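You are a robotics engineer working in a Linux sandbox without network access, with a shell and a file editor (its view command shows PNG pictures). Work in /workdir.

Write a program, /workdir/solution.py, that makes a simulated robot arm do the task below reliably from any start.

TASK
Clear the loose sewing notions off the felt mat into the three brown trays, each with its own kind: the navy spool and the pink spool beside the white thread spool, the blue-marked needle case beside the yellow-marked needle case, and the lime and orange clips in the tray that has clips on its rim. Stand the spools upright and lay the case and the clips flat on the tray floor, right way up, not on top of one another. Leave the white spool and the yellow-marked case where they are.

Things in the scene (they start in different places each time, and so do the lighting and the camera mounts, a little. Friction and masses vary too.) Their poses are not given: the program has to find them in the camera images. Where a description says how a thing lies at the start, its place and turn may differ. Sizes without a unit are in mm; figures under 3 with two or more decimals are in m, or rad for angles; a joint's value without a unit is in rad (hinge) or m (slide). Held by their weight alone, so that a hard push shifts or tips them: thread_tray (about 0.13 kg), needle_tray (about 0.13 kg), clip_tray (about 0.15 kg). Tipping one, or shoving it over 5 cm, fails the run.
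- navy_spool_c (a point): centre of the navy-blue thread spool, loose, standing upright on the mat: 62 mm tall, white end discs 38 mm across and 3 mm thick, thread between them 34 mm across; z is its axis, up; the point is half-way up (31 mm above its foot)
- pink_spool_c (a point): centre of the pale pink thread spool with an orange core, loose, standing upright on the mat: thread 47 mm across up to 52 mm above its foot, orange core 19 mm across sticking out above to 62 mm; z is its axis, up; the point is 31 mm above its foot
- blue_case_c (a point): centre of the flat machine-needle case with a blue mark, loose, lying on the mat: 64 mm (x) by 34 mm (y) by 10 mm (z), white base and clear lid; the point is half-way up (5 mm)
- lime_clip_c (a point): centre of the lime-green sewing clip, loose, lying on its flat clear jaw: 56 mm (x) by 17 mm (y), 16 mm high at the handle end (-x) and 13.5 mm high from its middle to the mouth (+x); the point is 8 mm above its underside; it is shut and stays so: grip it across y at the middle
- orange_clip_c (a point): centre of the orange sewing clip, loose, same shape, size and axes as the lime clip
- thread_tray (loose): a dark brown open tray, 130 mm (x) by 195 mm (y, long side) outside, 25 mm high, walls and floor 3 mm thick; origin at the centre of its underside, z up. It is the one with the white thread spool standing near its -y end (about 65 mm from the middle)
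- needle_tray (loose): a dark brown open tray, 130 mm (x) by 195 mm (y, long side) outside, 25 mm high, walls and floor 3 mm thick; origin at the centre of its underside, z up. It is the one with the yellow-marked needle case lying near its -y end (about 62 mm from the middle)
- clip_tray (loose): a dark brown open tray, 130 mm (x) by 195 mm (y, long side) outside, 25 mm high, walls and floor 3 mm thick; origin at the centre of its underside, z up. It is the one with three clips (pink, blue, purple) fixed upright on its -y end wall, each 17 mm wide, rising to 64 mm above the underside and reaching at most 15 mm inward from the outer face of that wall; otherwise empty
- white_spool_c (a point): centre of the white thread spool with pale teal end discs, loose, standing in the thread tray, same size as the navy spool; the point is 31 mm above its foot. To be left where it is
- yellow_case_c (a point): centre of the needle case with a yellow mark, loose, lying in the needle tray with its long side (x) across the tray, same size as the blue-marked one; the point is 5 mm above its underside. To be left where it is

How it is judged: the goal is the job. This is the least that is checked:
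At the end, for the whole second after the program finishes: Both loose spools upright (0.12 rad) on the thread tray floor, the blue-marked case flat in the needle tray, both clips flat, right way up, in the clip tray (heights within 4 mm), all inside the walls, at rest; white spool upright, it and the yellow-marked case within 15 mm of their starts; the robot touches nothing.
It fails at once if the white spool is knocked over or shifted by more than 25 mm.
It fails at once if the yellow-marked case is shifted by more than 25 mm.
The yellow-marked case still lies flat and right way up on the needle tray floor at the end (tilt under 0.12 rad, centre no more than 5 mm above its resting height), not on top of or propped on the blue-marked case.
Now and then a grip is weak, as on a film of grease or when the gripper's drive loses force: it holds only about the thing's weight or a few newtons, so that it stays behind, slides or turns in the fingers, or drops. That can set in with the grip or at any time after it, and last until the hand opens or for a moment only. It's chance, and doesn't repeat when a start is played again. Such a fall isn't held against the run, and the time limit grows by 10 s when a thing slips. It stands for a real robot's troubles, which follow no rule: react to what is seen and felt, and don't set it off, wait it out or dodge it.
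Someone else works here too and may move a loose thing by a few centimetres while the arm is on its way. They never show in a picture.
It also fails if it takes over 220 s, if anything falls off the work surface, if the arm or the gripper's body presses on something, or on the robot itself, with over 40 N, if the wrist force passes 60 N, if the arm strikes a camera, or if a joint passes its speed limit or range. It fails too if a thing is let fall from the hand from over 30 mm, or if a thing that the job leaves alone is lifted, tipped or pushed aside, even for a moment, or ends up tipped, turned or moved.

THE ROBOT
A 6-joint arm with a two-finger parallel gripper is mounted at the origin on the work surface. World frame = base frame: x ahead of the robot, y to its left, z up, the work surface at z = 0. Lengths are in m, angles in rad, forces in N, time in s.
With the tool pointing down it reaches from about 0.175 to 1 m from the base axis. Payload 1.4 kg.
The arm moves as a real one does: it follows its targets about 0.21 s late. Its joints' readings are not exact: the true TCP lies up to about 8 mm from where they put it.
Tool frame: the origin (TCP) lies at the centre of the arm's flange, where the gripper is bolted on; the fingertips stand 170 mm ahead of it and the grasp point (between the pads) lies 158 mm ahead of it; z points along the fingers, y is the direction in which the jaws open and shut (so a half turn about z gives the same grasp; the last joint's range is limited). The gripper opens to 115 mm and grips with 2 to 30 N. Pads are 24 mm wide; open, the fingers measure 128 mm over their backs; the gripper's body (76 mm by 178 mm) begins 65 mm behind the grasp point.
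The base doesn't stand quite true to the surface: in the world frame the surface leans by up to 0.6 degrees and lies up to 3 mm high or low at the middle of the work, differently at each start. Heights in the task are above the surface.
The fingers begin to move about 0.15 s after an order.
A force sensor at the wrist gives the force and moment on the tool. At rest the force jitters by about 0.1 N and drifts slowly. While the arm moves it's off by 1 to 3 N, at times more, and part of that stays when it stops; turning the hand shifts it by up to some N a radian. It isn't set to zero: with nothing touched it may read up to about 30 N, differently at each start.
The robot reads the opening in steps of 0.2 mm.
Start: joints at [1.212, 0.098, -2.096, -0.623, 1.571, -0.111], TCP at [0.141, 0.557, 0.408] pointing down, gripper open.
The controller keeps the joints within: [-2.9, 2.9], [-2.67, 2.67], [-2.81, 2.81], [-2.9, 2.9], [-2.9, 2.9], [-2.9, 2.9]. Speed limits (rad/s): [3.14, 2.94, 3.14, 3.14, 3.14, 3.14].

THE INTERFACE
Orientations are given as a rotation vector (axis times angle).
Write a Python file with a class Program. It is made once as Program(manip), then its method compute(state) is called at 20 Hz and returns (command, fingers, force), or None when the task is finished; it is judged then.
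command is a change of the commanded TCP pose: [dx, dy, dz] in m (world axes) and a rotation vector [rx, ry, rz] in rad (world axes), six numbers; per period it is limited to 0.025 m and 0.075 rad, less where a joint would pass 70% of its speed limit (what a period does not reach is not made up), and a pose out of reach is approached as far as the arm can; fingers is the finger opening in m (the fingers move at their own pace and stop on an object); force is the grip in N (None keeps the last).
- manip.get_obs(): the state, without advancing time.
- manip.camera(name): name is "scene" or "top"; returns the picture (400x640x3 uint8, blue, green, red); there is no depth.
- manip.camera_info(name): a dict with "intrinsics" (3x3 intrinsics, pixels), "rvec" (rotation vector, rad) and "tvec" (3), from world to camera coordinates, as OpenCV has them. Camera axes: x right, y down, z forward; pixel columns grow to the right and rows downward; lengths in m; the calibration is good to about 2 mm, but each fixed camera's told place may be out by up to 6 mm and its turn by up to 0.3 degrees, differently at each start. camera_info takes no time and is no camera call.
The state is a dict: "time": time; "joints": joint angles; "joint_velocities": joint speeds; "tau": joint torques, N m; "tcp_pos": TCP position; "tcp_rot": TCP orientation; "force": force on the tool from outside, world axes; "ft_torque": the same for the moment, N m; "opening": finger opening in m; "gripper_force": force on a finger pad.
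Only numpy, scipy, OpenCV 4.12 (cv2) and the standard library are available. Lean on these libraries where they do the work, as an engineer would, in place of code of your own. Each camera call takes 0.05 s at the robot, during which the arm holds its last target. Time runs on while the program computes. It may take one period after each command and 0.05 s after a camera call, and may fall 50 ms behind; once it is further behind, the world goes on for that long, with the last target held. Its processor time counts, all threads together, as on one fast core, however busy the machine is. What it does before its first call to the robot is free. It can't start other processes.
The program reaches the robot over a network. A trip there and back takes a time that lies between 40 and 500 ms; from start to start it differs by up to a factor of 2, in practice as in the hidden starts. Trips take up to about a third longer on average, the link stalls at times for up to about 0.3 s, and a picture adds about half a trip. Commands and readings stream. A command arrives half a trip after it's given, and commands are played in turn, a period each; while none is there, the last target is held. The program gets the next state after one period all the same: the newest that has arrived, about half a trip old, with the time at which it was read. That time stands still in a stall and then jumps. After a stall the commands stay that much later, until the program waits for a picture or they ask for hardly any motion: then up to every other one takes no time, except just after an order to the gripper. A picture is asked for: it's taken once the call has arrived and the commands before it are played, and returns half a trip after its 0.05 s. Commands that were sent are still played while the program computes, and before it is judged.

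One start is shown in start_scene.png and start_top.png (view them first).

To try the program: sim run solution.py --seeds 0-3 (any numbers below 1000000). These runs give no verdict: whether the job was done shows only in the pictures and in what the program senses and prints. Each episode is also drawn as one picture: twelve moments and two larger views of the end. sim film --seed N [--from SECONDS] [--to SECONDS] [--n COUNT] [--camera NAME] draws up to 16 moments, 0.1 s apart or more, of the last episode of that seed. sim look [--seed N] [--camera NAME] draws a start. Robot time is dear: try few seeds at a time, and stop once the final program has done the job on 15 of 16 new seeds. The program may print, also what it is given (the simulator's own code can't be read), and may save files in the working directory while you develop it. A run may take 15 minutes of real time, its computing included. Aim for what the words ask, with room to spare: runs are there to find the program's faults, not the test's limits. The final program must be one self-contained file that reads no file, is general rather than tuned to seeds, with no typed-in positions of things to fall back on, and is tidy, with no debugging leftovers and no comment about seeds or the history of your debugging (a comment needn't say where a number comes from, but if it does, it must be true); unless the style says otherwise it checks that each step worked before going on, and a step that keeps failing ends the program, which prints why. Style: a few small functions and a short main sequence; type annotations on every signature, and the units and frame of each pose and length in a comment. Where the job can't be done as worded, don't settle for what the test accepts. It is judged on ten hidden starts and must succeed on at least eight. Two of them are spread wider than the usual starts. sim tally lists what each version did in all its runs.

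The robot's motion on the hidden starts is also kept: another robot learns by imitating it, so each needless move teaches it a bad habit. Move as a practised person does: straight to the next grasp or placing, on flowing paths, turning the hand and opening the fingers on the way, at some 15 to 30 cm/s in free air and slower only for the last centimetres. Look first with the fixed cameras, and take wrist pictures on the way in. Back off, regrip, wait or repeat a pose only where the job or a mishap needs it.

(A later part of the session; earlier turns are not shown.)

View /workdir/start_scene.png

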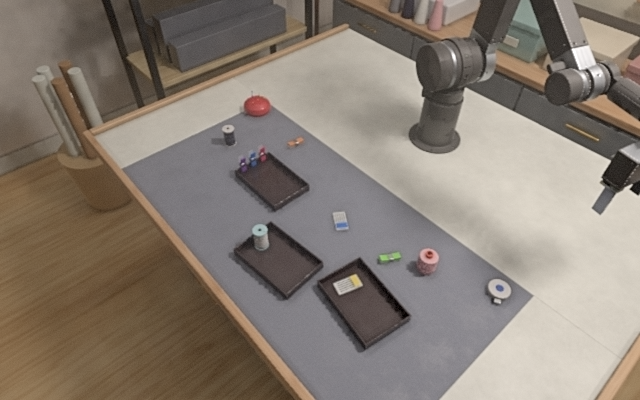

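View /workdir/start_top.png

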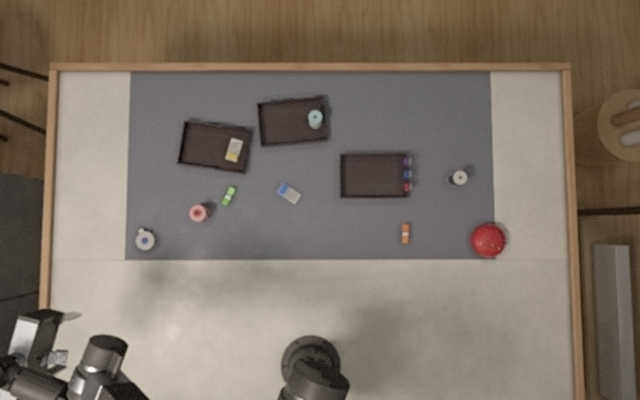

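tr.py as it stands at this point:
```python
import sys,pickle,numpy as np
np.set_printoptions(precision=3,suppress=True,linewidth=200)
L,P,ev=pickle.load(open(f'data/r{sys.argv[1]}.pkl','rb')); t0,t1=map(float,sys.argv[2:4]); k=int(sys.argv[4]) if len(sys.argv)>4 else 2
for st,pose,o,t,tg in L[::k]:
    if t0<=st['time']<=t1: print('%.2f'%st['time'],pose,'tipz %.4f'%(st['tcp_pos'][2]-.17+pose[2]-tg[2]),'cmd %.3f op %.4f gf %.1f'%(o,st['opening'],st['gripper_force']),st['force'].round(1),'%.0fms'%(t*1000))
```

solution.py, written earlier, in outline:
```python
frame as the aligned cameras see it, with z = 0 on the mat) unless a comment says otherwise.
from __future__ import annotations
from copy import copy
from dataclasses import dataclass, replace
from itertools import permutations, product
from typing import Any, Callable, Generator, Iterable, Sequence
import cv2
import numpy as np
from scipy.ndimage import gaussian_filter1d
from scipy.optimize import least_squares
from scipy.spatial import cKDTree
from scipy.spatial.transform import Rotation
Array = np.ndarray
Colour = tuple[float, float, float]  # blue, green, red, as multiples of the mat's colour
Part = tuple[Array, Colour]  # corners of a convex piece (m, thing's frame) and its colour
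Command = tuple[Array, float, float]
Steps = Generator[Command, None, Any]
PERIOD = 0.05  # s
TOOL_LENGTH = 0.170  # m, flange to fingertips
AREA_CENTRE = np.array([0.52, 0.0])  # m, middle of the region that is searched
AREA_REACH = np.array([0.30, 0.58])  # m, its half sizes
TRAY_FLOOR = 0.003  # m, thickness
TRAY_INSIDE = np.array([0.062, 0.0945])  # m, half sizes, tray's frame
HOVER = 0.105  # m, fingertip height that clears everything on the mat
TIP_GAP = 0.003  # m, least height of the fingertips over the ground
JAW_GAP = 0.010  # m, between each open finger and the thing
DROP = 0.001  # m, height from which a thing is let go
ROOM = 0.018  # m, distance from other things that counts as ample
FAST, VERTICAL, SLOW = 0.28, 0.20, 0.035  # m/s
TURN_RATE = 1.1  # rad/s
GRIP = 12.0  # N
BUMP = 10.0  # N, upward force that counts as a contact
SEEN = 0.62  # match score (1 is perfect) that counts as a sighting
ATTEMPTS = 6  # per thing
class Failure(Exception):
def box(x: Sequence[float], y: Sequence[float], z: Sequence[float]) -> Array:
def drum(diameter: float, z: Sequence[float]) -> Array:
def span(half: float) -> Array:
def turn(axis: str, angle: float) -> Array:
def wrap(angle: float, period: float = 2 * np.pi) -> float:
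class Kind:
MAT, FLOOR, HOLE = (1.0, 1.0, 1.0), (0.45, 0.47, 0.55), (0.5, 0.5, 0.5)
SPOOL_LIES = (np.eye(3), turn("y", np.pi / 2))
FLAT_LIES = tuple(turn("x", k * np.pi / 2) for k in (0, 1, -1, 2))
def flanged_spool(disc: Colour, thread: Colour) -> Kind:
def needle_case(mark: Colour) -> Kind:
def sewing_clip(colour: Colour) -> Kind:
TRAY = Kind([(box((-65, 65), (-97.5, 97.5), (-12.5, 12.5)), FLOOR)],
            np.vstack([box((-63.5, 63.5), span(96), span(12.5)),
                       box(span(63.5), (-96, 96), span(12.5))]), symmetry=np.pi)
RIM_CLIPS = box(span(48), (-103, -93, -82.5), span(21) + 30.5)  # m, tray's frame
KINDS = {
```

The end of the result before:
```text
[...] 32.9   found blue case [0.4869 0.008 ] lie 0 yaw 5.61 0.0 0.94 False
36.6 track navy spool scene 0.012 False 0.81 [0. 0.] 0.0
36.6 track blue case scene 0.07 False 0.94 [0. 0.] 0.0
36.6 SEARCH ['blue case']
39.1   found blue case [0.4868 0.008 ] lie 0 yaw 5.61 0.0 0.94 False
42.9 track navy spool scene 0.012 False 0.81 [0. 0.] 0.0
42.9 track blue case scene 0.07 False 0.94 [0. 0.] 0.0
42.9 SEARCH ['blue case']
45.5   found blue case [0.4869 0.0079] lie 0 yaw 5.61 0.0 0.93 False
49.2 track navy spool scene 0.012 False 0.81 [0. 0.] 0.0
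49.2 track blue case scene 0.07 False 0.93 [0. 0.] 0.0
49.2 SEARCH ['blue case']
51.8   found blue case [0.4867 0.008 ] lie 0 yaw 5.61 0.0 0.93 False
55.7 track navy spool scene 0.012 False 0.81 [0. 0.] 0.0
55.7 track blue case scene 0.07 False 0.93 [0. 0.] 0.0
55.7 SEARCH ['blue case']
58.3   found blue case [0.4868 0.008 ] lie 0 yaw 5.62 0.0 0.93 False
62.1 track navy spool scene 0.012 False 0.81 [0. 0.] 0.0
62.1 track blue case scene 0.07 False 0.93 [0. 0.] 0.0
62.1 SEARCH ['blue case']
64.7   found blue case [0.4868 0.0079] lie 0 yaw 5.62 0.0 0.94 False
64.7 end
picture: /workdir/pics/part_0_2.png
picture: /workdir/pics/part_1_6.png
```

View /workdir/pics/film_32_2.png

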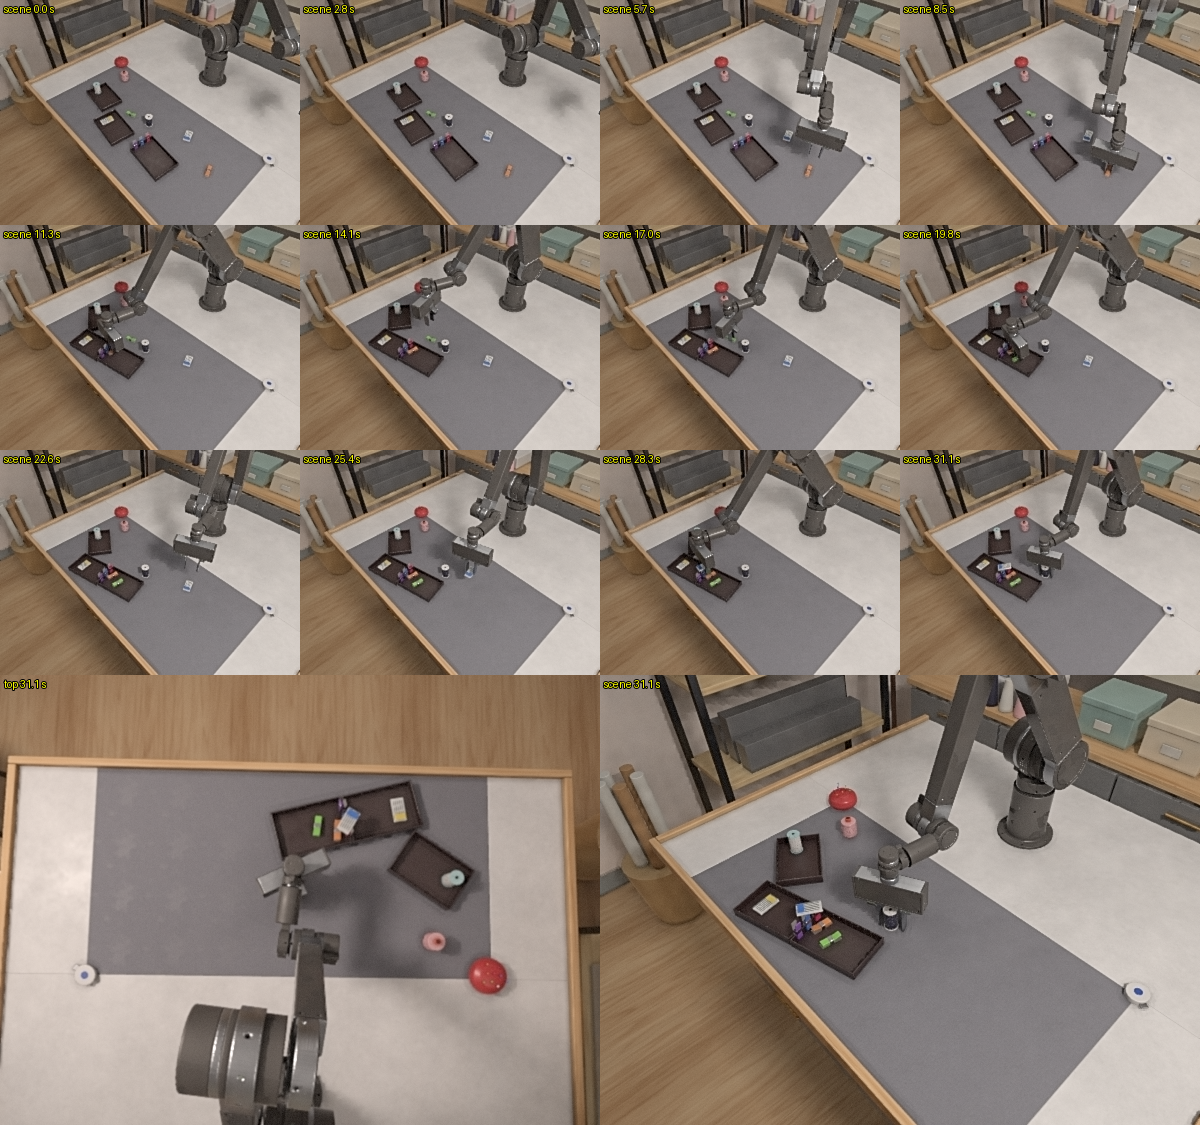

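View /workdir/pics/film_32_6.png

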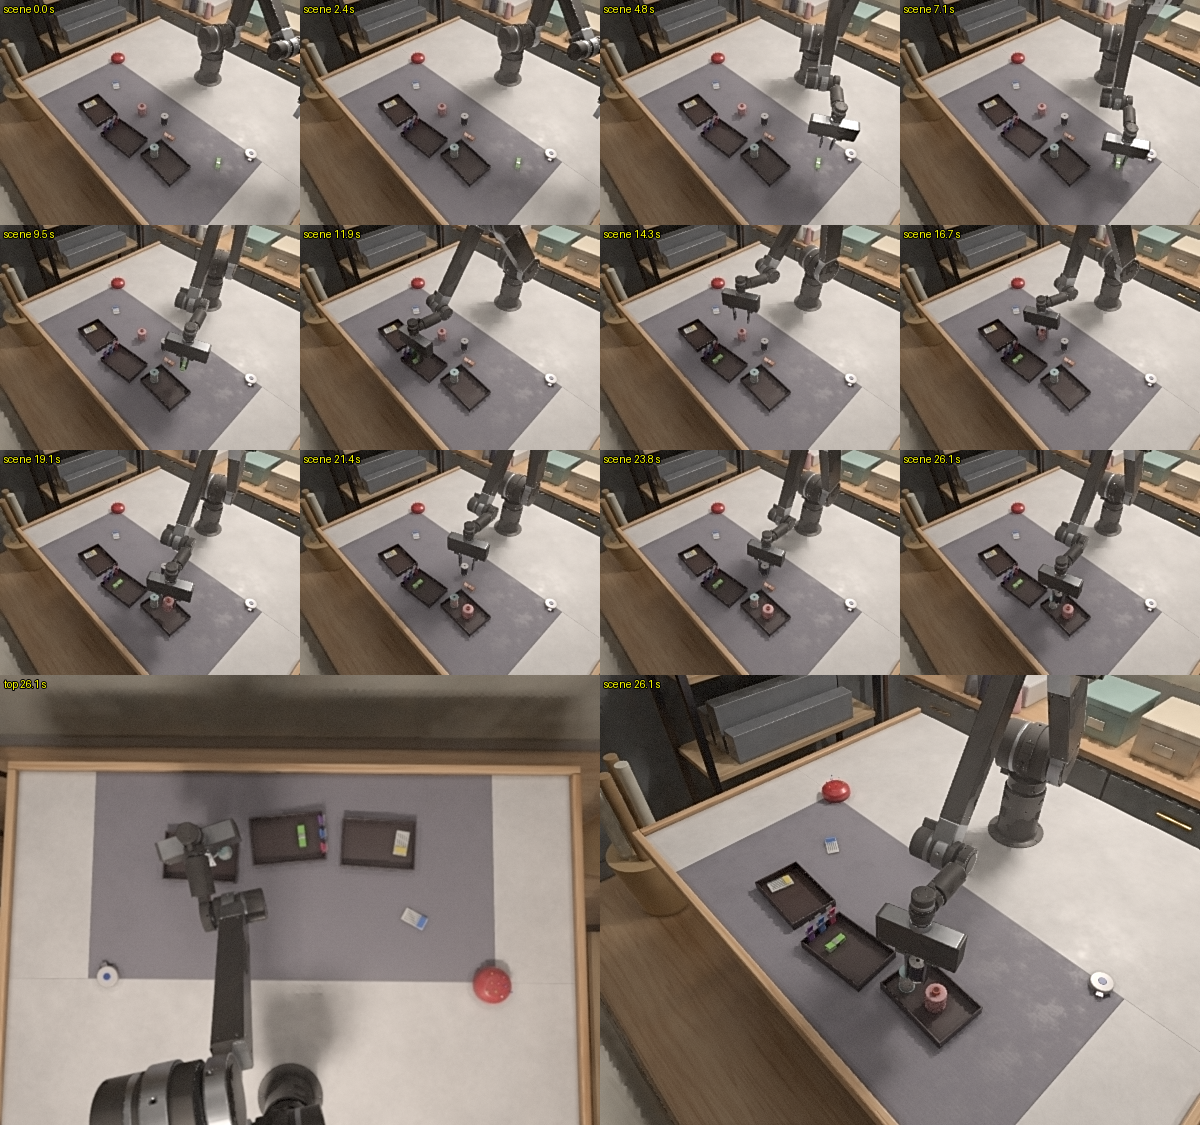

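```bash
cd /workdir; cat > t9.py <<'E'
import pickle,glob,numpy as np,cv2,time
from solution import *
ims=[]
for f in sorted(glob.glob('data/p0*.pkl')):
    d=pickle.load(open(f,'rb'))
    class M:
        def camera(s,n): return d[n][0]
        def camera_info(s,n): return d[n+'_info']
        def get_obs(s): return d['state']
    t=time.process_time();p=Program(M()); p.first_look(); print(f,int(abs(d['state']['force'][0])*1e4),round(time.process_time()-t,2),[round(t.score,2) for t in p.things.values()])
    im=cv2.resize(d['top'][0],None,fx=2,fy=2)
    for n,t in p.things.items():
        cv2.polylines(im,[cv2.convexHull(((p.cameras['top'].project(t.place(t.kind.shell))*2+.5)*16).astype('i4'))],True,{'nee':(0,255,0),'cli':(0,0,255),'thr':(255,255,0)}.get(n[:3],(0,255,255)),1,shift=4)
        if 'tray' in n: cv2.circle(im,tuple((p.cameras['top'].project(t.place(np.array([0,-.05,0])))*2).astype(int).tolist()),3,(255,255,255),-1)
    ims.append(im[140:540,240:1040])
cv2.imwrite('m.png',np.vstack([np.hstack(ims[i:i+3]) for i in range(0,15,3)]))
E
python3 t9.py
```

View /workdir/m.png

```text
data/p000.pkl 55717 1.81 [0.96, 0.96, 0.94, 0.94, 0.8, 0.95, 0.93, 0.85, 0.93, 0.86, 0.78, 0.49]
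data/p001.pkl 16006 1.78 [0.92, 0.96, 0.93, 0.93, 0.8, 0.96, 0.92, 0.89, 0.94, 0.89, 0.92, 0.76]
data/p002.pkl 24595 1.98 [0.74, 0.97, 0.95, 0.92, 0.96, 0.95, 0.93, 0.89, 0.95, 0.8, 0.82]
data/p003.pkl 4164 2.55 [0.95, 0.96, 0.87, 0.9, 0.7, 0.95, 0.91, 0.86, 0.91, 0.83, 0.7, 0.57]
data/p004.pkl 125927 2.28 [0.93, 0.93, 0.87, 0.87, 0.86, 0.95, 0.91, 0.9, 0.93, 0.89, 0.83, 0.72]
data/p005.pkl 50582 2.41 [0.95, 0.97, 0.92, 0.94, 0.8, 0.95, 0.92, 0.87, 0.89, 0.74, 0.88, 0.63]
data/p006.pkl 2173 2.2 [0.98, 0.92, 0.9, 0.84, 0.84, 0.91, 0.93, 0.85, 0.93, 0.81, 0.82, 0.67]
data/p007.pkl 56030 2.5 [0.86, 0.96, 0.87, 0.96, 0.77, 0.87, 0.95, 0.95, 0.94, 0.86, 0.94, 0.68]
data/p008.pkl 55803 2.29 [0.94, 0.98, 0.91, 0.93, 0.81, 0.94, 0.91, 0.85, 0.94, 0.84, 0.9, 0.58]
data/p009.pkl 29971 2.46 [0.96, 0.93, 0.94, 0.91, 0.8, 0.95, 0.93, 0.85, 0.93, 0.82, 0.94, 0.66]
data/p010.pkl 83740 2.3 [0.96, 0.95, 0.87, 0.84, 0.81, 0.94, 0.95, 0.87, 0.95, 0.87, 0.93, 0.75]
data/p011.pkl 43778 2.32 [0.91, 0.86, 0.92, 0.85, 0.78, 0.91, 0.93, 0.88, 0.8, 0.86, 0.9, 0.8]
data/p012.pkl 35958 2.43 [0.92, 0.96, 0.88, 0.97, 0.81, 0.94, 0.93, 0.87, 0.87, 0.9, 0.92, 0.8]
data/p013.pkl 26884 2.37 [0.9, 0.98, 0.83, 0.81, 0.73, 0.9, 0.79, 0.92, 0.84, 0.89, 0.94, 0.49]
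data/p014.pkl 69182 2.31 [0.92, 0.9, 0.91, 0.86, 0.77, 0.94, 0.91, 0.87, 0.94, 0.72, 0.91, 0.74]
data/p015.pkl 24545 2.3 [0.85, 0.93, 0.81, 0.61, 0.73, 0.85, 0.9, 0.91, 0.94, 0.85, 0.85, 0.76]
```

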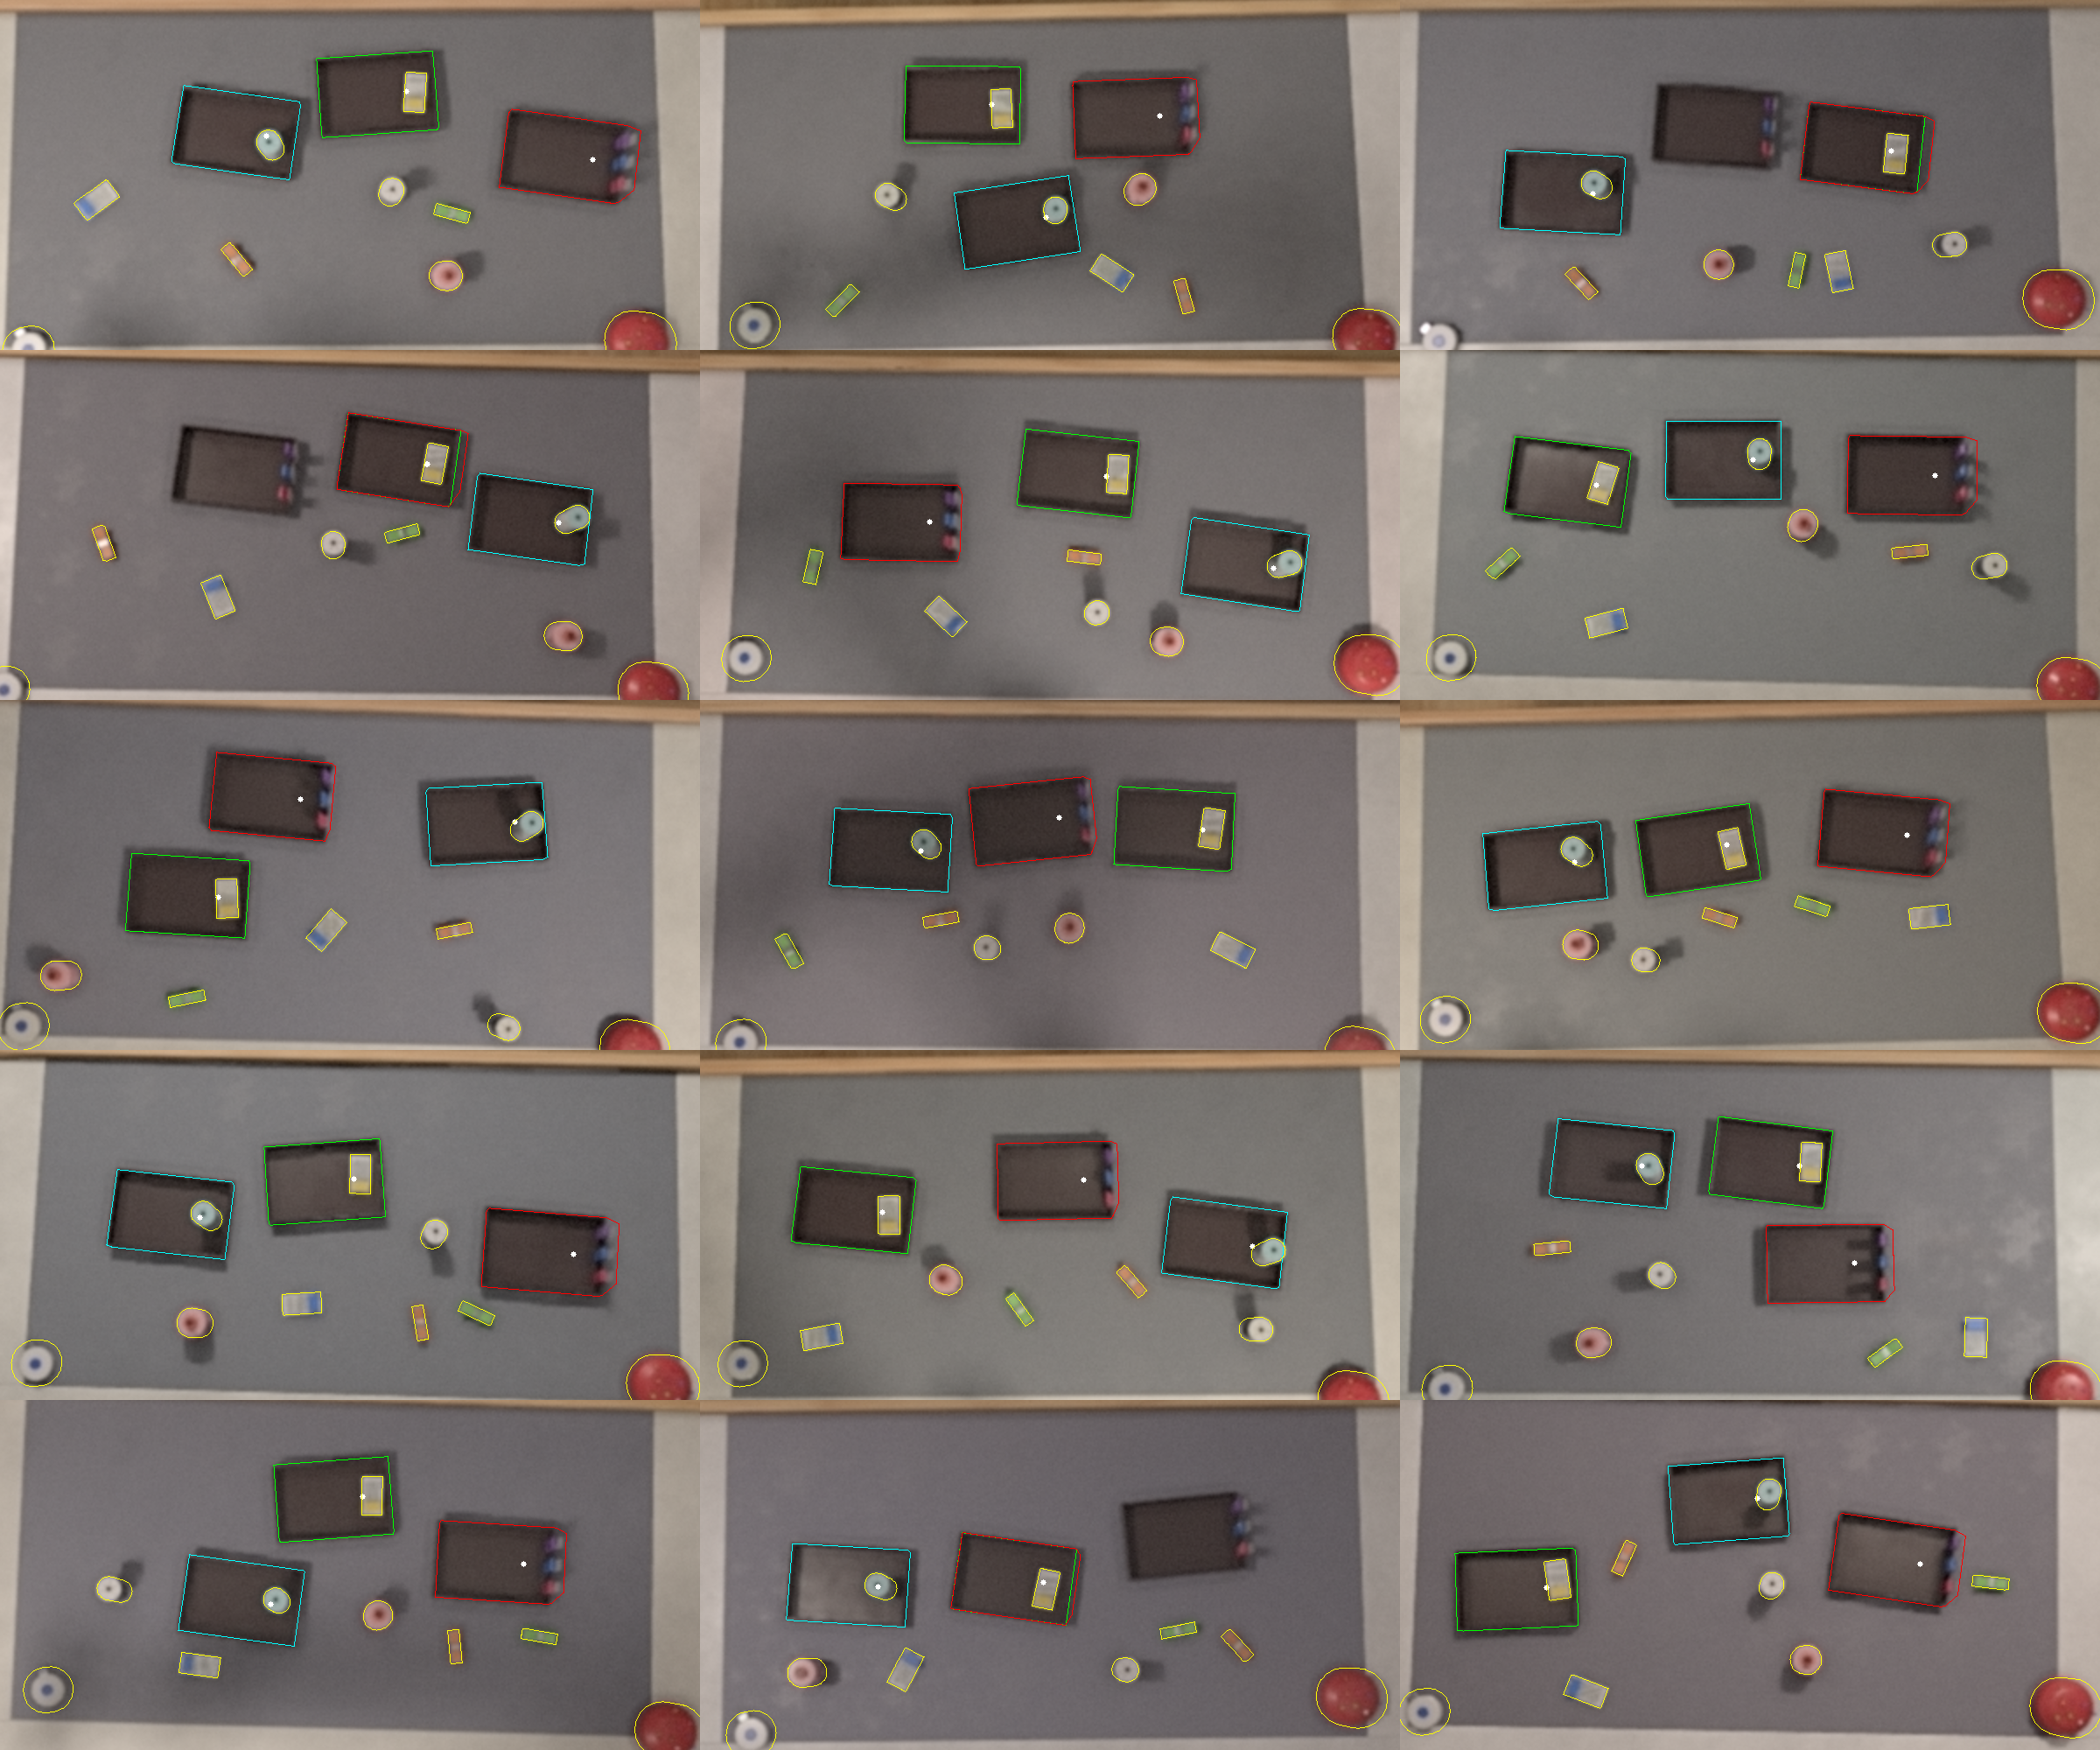

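```bash
cd /workdir; sim film --seed 3 --from 54 --to 56.05 --n 4; sim film --seed 4 --from 44 --to 45.65 --n 4;sim film --seed 7 --from 40.5 --to 42.26 --n 4; sim film --seed 6 --from 25 --to 26.13 --n 4; sim film --seed 2 --from 30 --to 31.11 --n 4; python3 - <<'E'
import cv2,glob,numpy as np,os
for f in sorted(glob.glob('pics/part*'),key=os.path.getmtime)[-5:]: print(f,cv2.imread(f).shape)
cv2.imwrite('m.png',np.hstack([cv2.imread(f'pics/film_32_{k}.png')[:] for k in(3,4)]))
E
```

View /workdir/m.png

View /workdir/pics/film_32_7.png

```text
picture: /workdir/pics/part_2_3.png
picture: /workdir/pics/part_3_4.png
picture: /workdir/pics/part_4_7.png
picture: /workdir/pics/part_5_6.png
picture: /workdir/pics/part_6_2.png
pics/part_2_3.png (900, 1200, 3)
pics/part_3_4.png (900, 1200, 3)
pics/part_4_7.png (900, 1200, 3)
pics/part_5_6.png (900, 1200, 3)
pics/part_6_2.png (900, 1200, 3)
```

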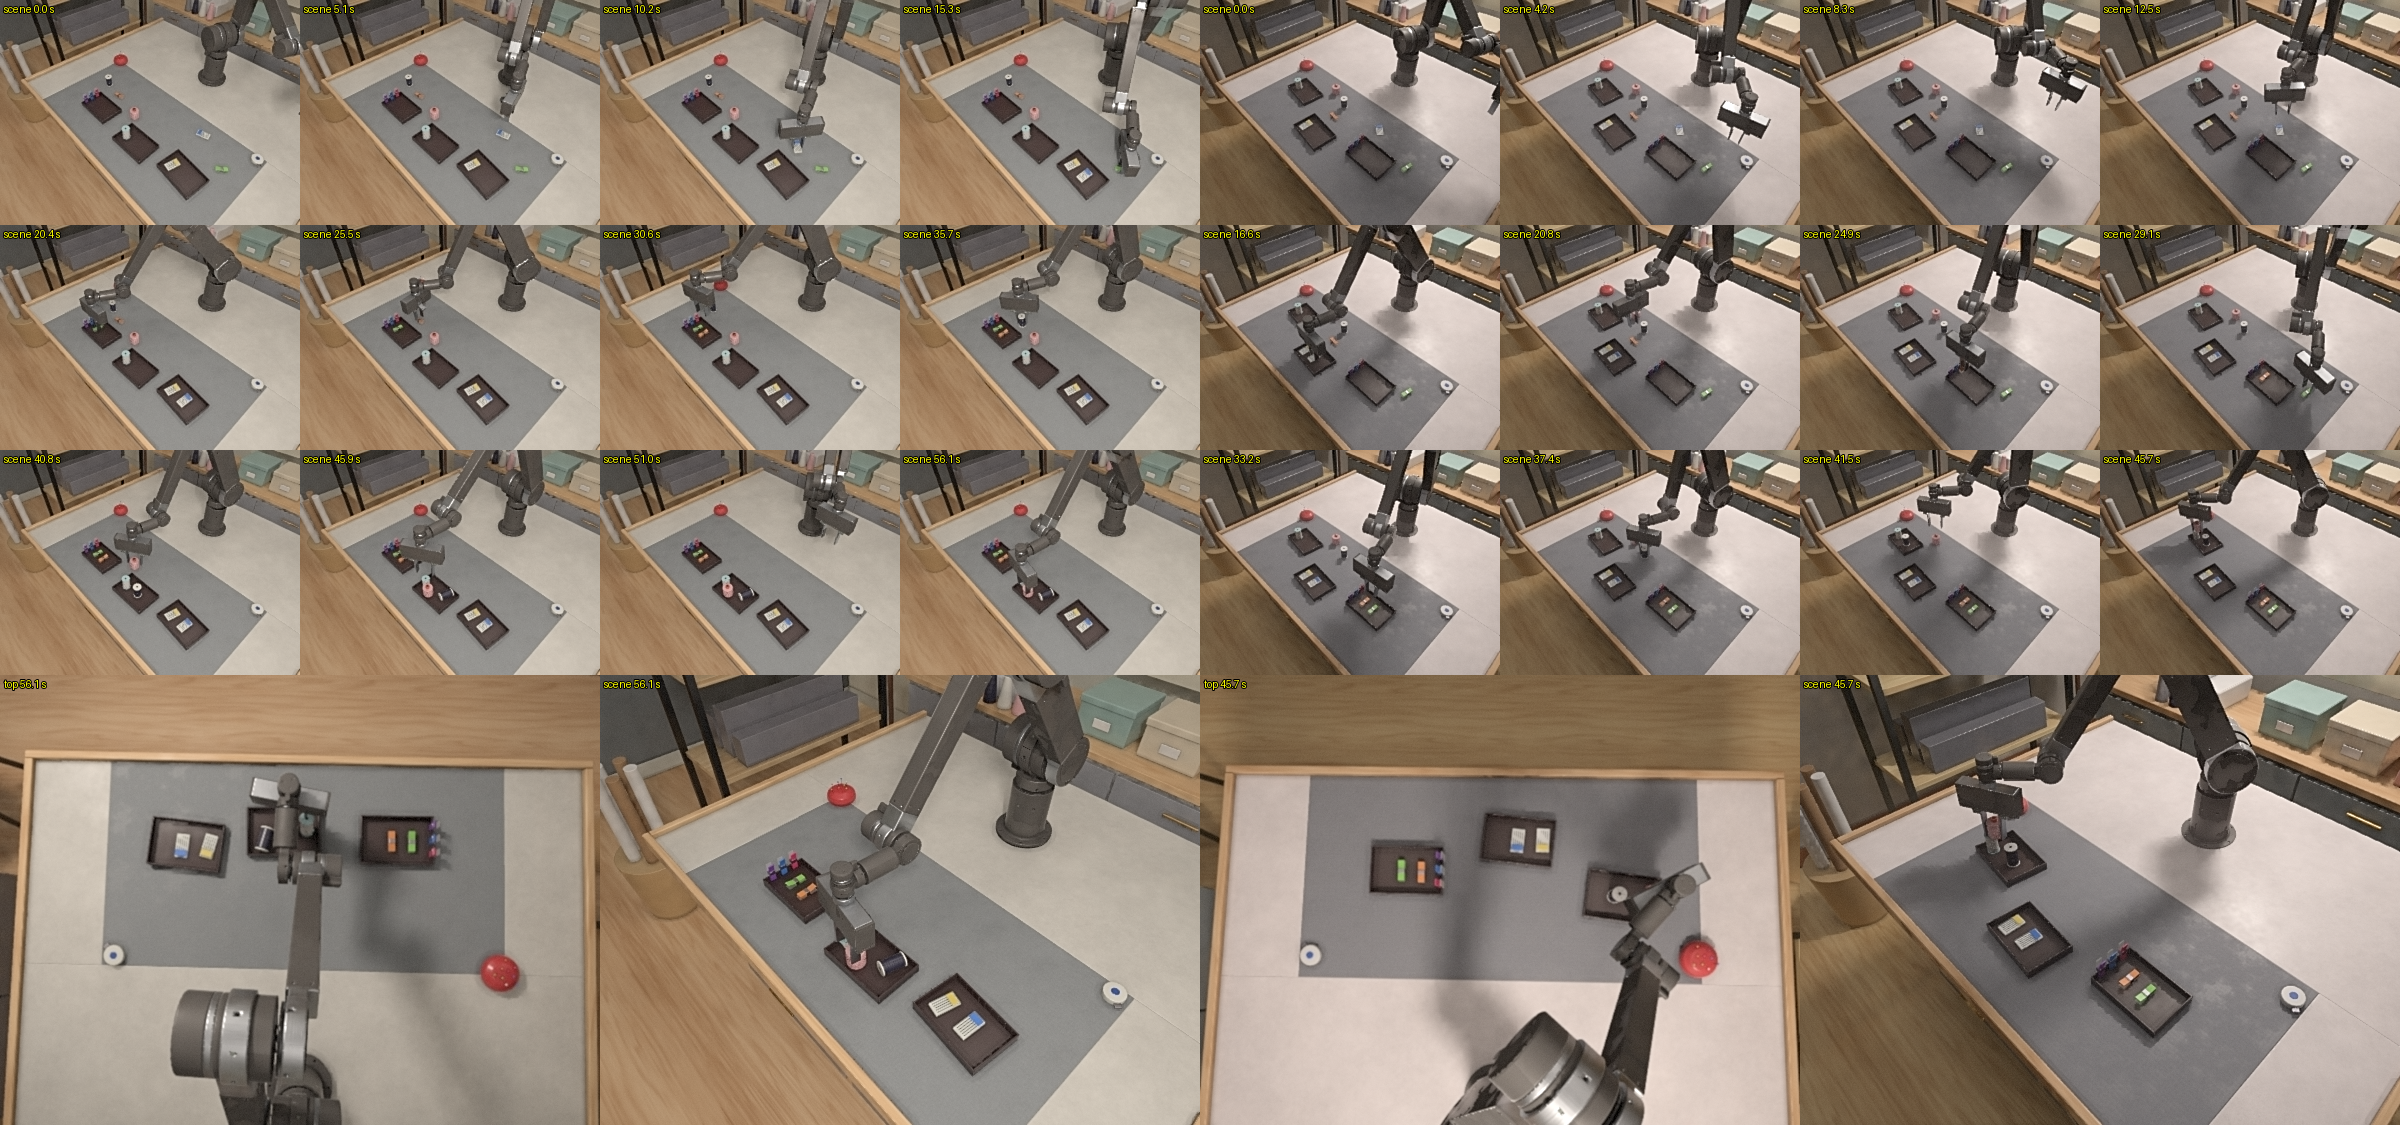

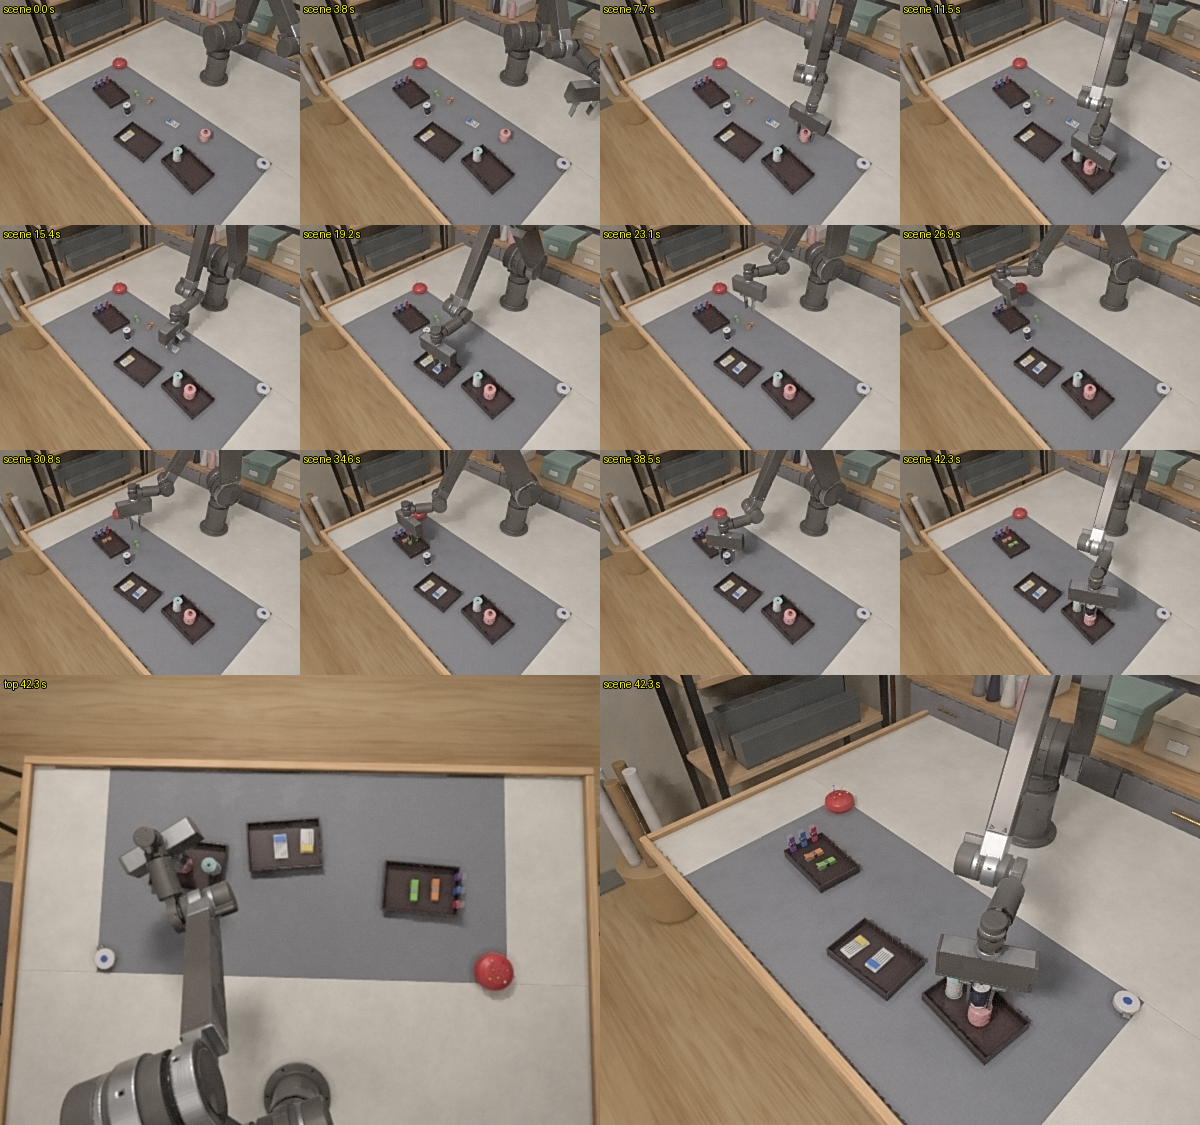

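View /workdir/pics/part_6_2.png

```bash
cd /workdir; python3 tr.py 24595 5 10.4 2 | cut -c1-130; python3 - <<'E'
import pickle,numpy as np
np.set_printoptions(precision=3,suppress=True,linewidth=200)
L,P,ev=pickle.load(open('data/r24595.pkl','rb'))
for st,pose,o,t,tg in L[::4]:
    if 50<st['time']<62: print(round(st['time'],2),tg,st['tcp_pos']-[0,0,.17],st['joints'])
E
```

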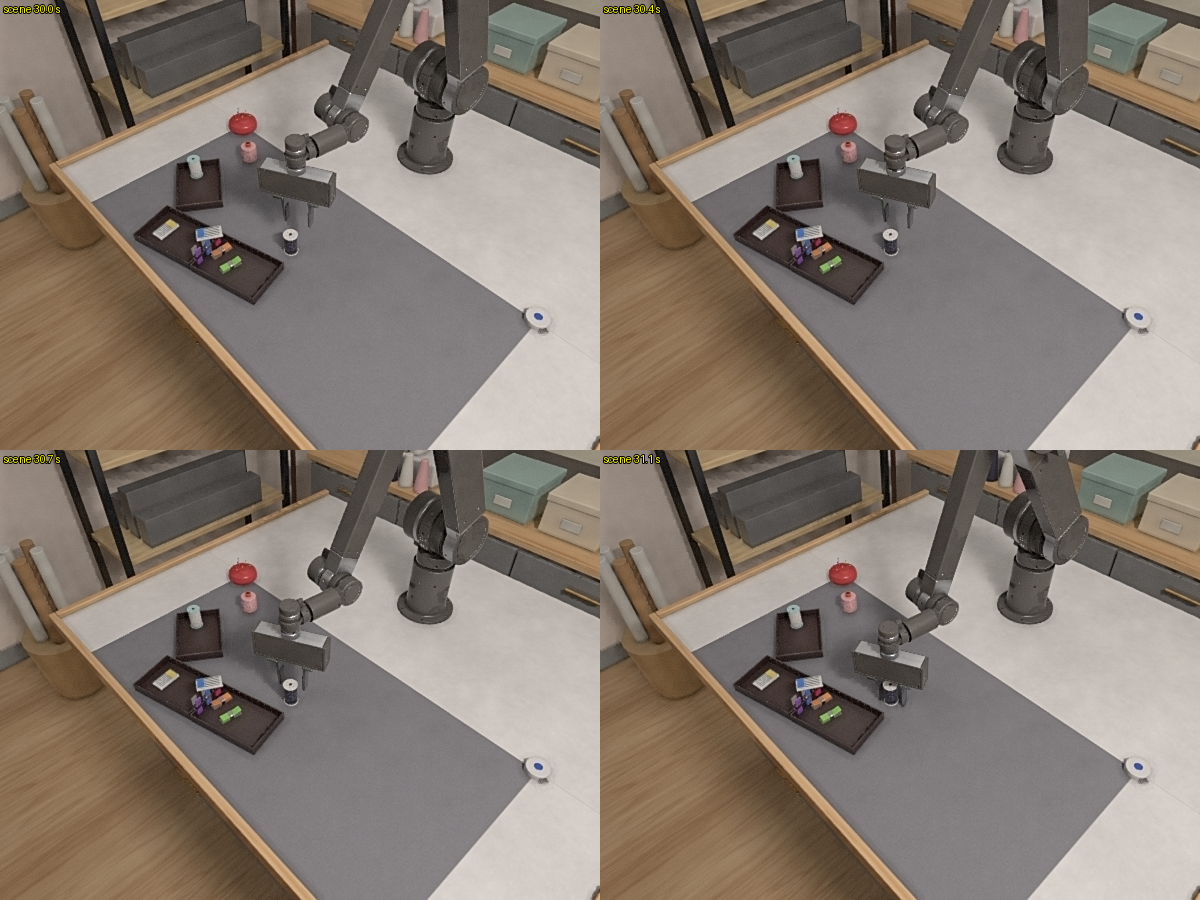

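```text
5.28 [0.374 0.246 0.1   0.744 0.   ] tipz 0.1014 cmd 0.037 op 0.0369 gf 0.0 [  4.6 -12.6  -2.4] 0ms
5.38 [0.376 0.247 0.096 0.744 0.   ] tipz 0.1014 cmd 0.037 op 0.0369 gf 0.0 [  4.5 -12.5  -2.3] 0ms
5.48 [0.38  0.25  0.088 0.744 0.   ] tipz 0.1013 cmd 0.037 op 0.0369 gf 0.0 [  4.4 -12.8  -2.5] 0ms
5.58 [0.387 0.253 0.074 0.744 0.   ] tipz 0.1013 cmd 0.037 op 0.0369 gf 0.0 [  4.6 -12.4  -2.4] 0ms
5.68 [0.392 0.256 0.057 0.744 0.   ] tipz 0.1012 cmd 0.037 op 0.0369 gf 0.0 [  4.5 -12.8  -2.2] 0ms
5.78 [0.396 0.258 0.039 0.744 0.   ] tipz 0.1001 cmd 0.037 op 0.0369 gf 0.0 [  4.3 -12.9  -1.7] 0ms
5.88 [0.396 0.258 0.023 0.744 0.   ] tipz 0.0965 cmd 0.037 op 0.0369 gf 0.0 [  4.  -13.   -1.5] 0ms
5.97 [0.397 0.258 0.012 0.744 0.   ] tipz 0.0891 cmd 0.037 op 0.0369 gf 0.0 [  4.2 -13.   -1.8] 0ms
6.08 [0.397 0.258 0.007 0.744 0.   ] tipz 0.0751 cmd 0.037 op 0.0369 gf 0.0 [  4.9 -12.7  -2.1] 0ms
6.19 [0.397 0.258 0.004 0.744 0.   ] tipz 0.0571 cmd 0.037 op 0.0369 gf 0.0 [  4.5 -13.6  -2.5] 0ms
6.28 [0.397 0.258 0.003 0.744 0.   ] tipz 0.0409 cmd 0.037 op 0.0369 gf 0.0 [  3.8 -12.3  -2.5] 1ms
6.38 [0.397 0.258 0.003 0.744 0.   ] tipz 0.0252 cmd 0.037 op 0.0369 gf 0.0 [  4.4 -12.1  -3.2] 0ms
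6.48 [0.397 0.258 0.003 0.744 0.   ] tipz 0.0138 cmd 0.000 op 0.0369 gf 0.0 [  5.  -13.3  -3. ] 0ms
6.58 [0.397 0.258 0.003 0.744 0.   ] tipz 0.0076 cmd 0.000 op 0.0369 gf 0.0 [  4.6 -12.9  -2.7] 0ms
6.68 [0.397 0.258 0.003 0.744 0.   ] tipz 0.0056 cmd 0.000 op 0.0369 gf 0.0 [  4.6 -12.7  -2.4] 0ms
6.78 [0.397 0.258 0.003 0.744 0.   ] tipz 0.0054 cmd 0.000 op 0.0369 gf 0.0 [  4.4 -12.9  -2.4] 0ms
6.88 [0.397 0.258 0.003 0.744 0.   ] tipz 0.0053 cmd 0.000 op 0.0369 gf 0.0 [  4.4 -12.8  -2.5] 0ms
6.98 [0.397 0.258 0.003 0.744 0.   ] tipz 0.0049 cmd 0.000 op 0.0284 gf 0.0 [  4.4 -12.9  -2.7] 0ms
7.08 [0.397 0.258 0.003 0.744 0.   ] tipz 0.0046 cmd 0.000 op 0.0168 gf 12.0 [  3.9 -13.1  -0.6] 1ms
7.18 [0.397 0.258 0.005 0.744 0.   ] tipz 0.0046 cmd 0.000 op 0.0168 gf 12.0 [  3.3 -13.3   1.6] 0ms
7.29 [0.397 0.258 0.012 0.744 0.   ] tipz 0.0044 cmd 0.000 op 0.0170 gf 3.8 [  4.4 -13.   -2.1] 0ms
7.38 [0.397 0.258 0.025 0.744 0.   ] tipz 0.0041 cmd 0.000 op 0.0170 gf 0.3 [  4.5 -13.   -2.5] 0ms
7.49 [0.397 0.257 0.043 0.743 0.   ] tipz 0.0039 cmd 0.000 op 0.0170 gf 0.3 [  4.8 -12.6  -2.5] 1ms
7.58 [0.399 0.253 0.059 0.735 0.   ] tipz 0.0038 cmd 0.000 op 0.0170 gf 0.3 [  4.4 -13.   -2.7] 0ms
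7.68 [0.404 0.242 0.07  0.714 0.   ] tipz 0.0062 cmd 0.000 op 0.0170 gf 0.3 [  3.9 -12.7  -3.2] 0ms
7.78 [0.413 0.223 0.076 0.678 0.   ] tipz 0.0137 cmd 0.000 op 0.0165 gf 0.0 [  4.6 -13.   -2.9] 0ms
7.88 [0.419 0.211 0.078 0.654 0.   ] tipz 0.0266 cmd 0.000 op 0.0025 gf 0.0 [  5.5 -13.   -2.6] 0ms
7.98 [0.42  0.208 0.079 0.649 0.   ] tipz 0.0428 cmd 0.000 op 0.0005 gf 0.0 [  4.4 -12.2  -2.8] 1ms
8.07 [0.42  0.208 0.081 0.649 0.   ] tipz 0.0576 cmd 0.000 op 0.0005 gf 0.0 [  4.8 -12.2  -2.2] 0ms
8.18 [0.418 0.208 0.087 0.643 0.   ] tipz 0.0705 cmd 0.000 op 0.0005 gf 0.0 [  4.9 -12.6  -2.4] 0ms
8.28 [0.411 0.209 0.097 0.623 0.   ] tipz 0.0768 cmd 0.000 op 0.0005 gf 0.0 [  4.8 -12.9  -2.6] 0ms
8.38 [0.396 0.209 0.107 0.579 0.   ] tipz 0.0790 cmd 0.000 op 0.0005 gf 0.0 [  4.9 -13.1  -3.4] 0ms
8.48 [0.374 0.211 0.116 0.513 0.   ] tipz 0.0793 cmd 0.000 op 0.0005 gf 0.0 [  4.9 -12.9  -2.5] 0ms
8.58 [0.348 0.212 0.123 0.435 0.   ] tipz 0.0812 cmd 0.000 op 0.0005 gf 0.0 [  5.5 -12.2  -2.8] 0ms
8.68 [0.321 0.213 0.13  0.355 0.   ] tipz 0.0873 cmd 0.000 op 0.0005 gf 0.0 [  5.9 -13.3  -3.7] 0ms
8.78 [0.293 0.215 0.137 0.276 0.   ] tipz 0.0970 cmd 0.000 op 0.0005 gf 0.0 [  7.  -12.9  -2.2] 0ms
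8.88 [0.266 0.216 0.143 0.196 0.   ] tipz 0.1072 cmd 0.000 op 0.0005 gf 0.0 [  5.5 -12.4  -1.5] 0ms
8.97 [0.241 0.218 0.15  0.12  0.   ] tipz 0.1155 cmd 0.000 op 0.0005 gf 0.0 [  5.5 -13.5  -2.1] 0ms
9.08 [0.22  0.219 0.155 0.058 0.   ] tipz 0.1237 cmd 0.000 op 0.0005 gf 0.0 [  4.4 -13.5  -1.2] 0ms
9.19 [0.206 0.22  0.158 0.019 0.   ] tipz 0.1310 cmd 0.000 op 0.0005 gf 0.0 [  5.4 -13.3  -2.1] 0ms
9.28 [0.201 0.22  0.16  0.003 0.   ] tipz 0.1371 cmd 0.000 op 0.0005 gf 0.0 [  5.  -13.5  -2.6] 0ms
9.38 [0.2  0.22 0.16 0.   0.  ] tipz 0.1438 cmd 0.000 op 0.0005 gf 0.0 [  6.2 -12.5  -3.1] 0ms
50.85 [ 0.486  0.233  0.141 -0.064  0.   ] [0.493 0.234 0.141] [ 0.326  0.226 -2.245 -0.901  1.57   0.391]
51.06 [ 0.45   0.233  0.144 -0.056  0.   ] [0.493 0.234 0.141] [ 0.326  0.226 -2.245 -0.901  1.57   0.391]
51.24 [ 0.395  0.233  0.148 -0.044  0.   ] [0.491 0.233 0.141] [ 0.326  0.222 -2.249 -0.901  1.57   0.392]
51.45 [ 0.34   0.233  0.153 -0.031  0.   ] [0.47  0.233 0.142] [ 0.339  0.182 -2.296 -0.907  1.57   0.401]
51.65 [ 0.284  0.233  0.158 -0.019  0.   ] [0.425 0.234 0.147] [ 0.371  0.094 -2.388 -0.911  1.57   0.422]
51.85 [ 0.231  0.233  0.162 -0.007  0.   ] [0.371 0.234 0.152] [ 0.416 -0.025 -2.495 -0.901  1.57   0.456]
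52.04 [ 0.204  0.233  0.165 -0.001  0.   ] [0.318 0.234 0.156] [ 0.472 -0.155 -2.591 -0.866  1.57   0.5  ]
52.24 [ 0.201  0.233  0.165 -0.     0.   ] [0.263 0.234 0.161] [ 0.545 -0.31  -2.679 -0.799  1.57   0.56 ]
55.45 [ 0.204  0.221  0.164 -0.     0.   ] [0.201 0.234 0.166] [ 0.652 -0.512 -2.76  -0.679  1.57   0.652]
55.65 [ 0.216  0.179  0.161 -0.001  0.   ] [0.201 0.234 0.166] [ 0.652 -0.512 -2.76  -0.679  1.57   0.652]
55.85 [ 0.231  0.126  0.157 -0.002  0.   ] [0.202 0.229 0.165] [ 0.636 -0.524 -2.766 -0.671  1.57   0.633]
56.05 [ 0.247  0.072  0.153 -0.003  0.   ] [0.211 0.202 0.163] [ 0.543 -0.59  -2.794 -0.631  1.57   0.539]
56.26 [ 0.262  0.018  0.149 -0.004  0.   ] [0.231 0.157 0.166] [ 0.368 -0.676 -2.81  -0.561  1.569  0.367]
56.45 [ 0.277 -0.035  0.145 -0.006  0.   ] [0.251 0.111 0.17 ] [ 0.183 -0.716 -2.811 -0.52   1.567  0.184]
56.65 [ 0.292 -0.089  0.141 -0.007  0.   ] [0.269 0.059 0.169] [-0.017 -0.708 -2.811 -0.527  1.564 -0.013]
56.86 [ 0.308 -0.143  0.137 -0.008  0.   ] [0.285 0.004 0.164] [-0.213 -0.635 -2.803 -0.59   1.562 -0.207]
57.05 [ 0.323 -0.197  0.134 -0.009  0.   ] [ 0.299 -0.048  0.16 ] [-0.369 -0.52  -2.775 -0.676  1.561 -0.362]
57.25 [ 0.338 -0.25   0.13  -0.01   0.   ] [ 0.314 -0.101  0.156] [-0.505 -0.379 -2.726 -0.767  1.559 -0.496]
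57.45 [ 0.353 -0.304  0.126 -0.011  0.   ] [ 0.33  -0.155  0.152] [-0.615 -0.239 -2.658 -0.841  1.559 -0.605]
57.65 [ 0.369 -0.358  0.122 -0.012  0.   ] [ 0.345 -0.209  0.149] [-0.702 -0.108 -2.576 -0.89   1.558 -0.692]
57.85 [ 0.384 -0.411  0.118 -0.013  0.   ] [ 0.36  -0.263  0.145] [-0.773  0.01  -2.482 -0.915  1.558 -0.761]
58.04 [ 0.399 -0.465  0.114 -0.015  0.   ] [ 0.375 -0.314  0.141] [-0.828  0.114 -2.382 -0.92   1.558 -0.815]
58.25 [ 0.414 -0.519  0.11  -0.016  0.   ] [ 0.391 -0.37   0.137] [-0.877  0.22  -2.264 -0.909  1.557 -0.863]
58.46 [ 0.426 -0.561  0.107 -0.017  0.   ] [ 0.406 -0.427  0.133] [-0.917  0.32  -2.137 -0.883  1.557 -0.903]
58.65 [ 0.43  -0.575  0.106 -0.017  0.   ] [ 0.421 -0.478  0.129] [-0.949  0.409 -2.012 -0.848  1.557 -0.933]
58.85 [ 0.43  -0.575  0.106 -0.017  0.   ] [ 0.435 -0.528  0.126] [-0.974  0.495 -1.884 -0.808  1.557 -0.957]
59.05 [ 0.43  -0.575  0.106 -0.017  0.   ] [ 0.443 -0.558  0.123] [-0.989  0.548 -1.805 -0.781  1.557 -0.97 ]
60.28 [ 0.433 -0.571  0.098 -0.009  0.   ] [ 0.446 -0.566  0.122] [-0.992  0.563 -1.781 -0.771  1.557 -0.975]
60.48 [ 0.441 -0.559  0.072  0.013  0.   ] [ 0.446 -0.566  0.122] [-0.992  0.563 -1.781 -0.771  1.557 -0.975]
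60.67 [ 0.446 -0.552  0.036  0.025  0.   ] [ 0.447 -0.566  0.12 ] [-0.991  0.566 -1.781 -0.777  1.557 -0.975]
60.88 [ 0.446 -0.552  0.013  0.026  0.   ] [ 0.452 -0.557  0.103] [-0.977  0.589 -1.795 -0.814  1.557 -0.978]
61.08 [ 0.446 -0.552  0.007  0.026  0.   ] [ 0.459 -0.546  0.071] [-0.961  0.641 -1.81  -0.876  1.557 -0.98 ]
61.28 [ 0.446 -0.552  0.006  0.026  0.   ] [ 0.461 -0.543  0.039] [-0.955  0.696 -1.812 -0.932  1.557 -0.981]
61.48 [ 0.446 -0.552  0.006  0.026  0.   ] [ 0.461 -0.542  0.025] [-0.955  0.723 -1.811 -0.958  1.557 -0.981]
61.67 [ 0.446 -0.552  0.006  0.026  0.   ] [ 0.462 -0.543  0.024] [-0.955  0.728 -1.809 -0.966  1.557 -0.981]
61.88 [ 0.446 -0.552  0.006  0.026  0.   ] [ 0.462 -0.543  0.023] [-0.955  0.73  -1.809 -0.968  1.557 -0.981]
```

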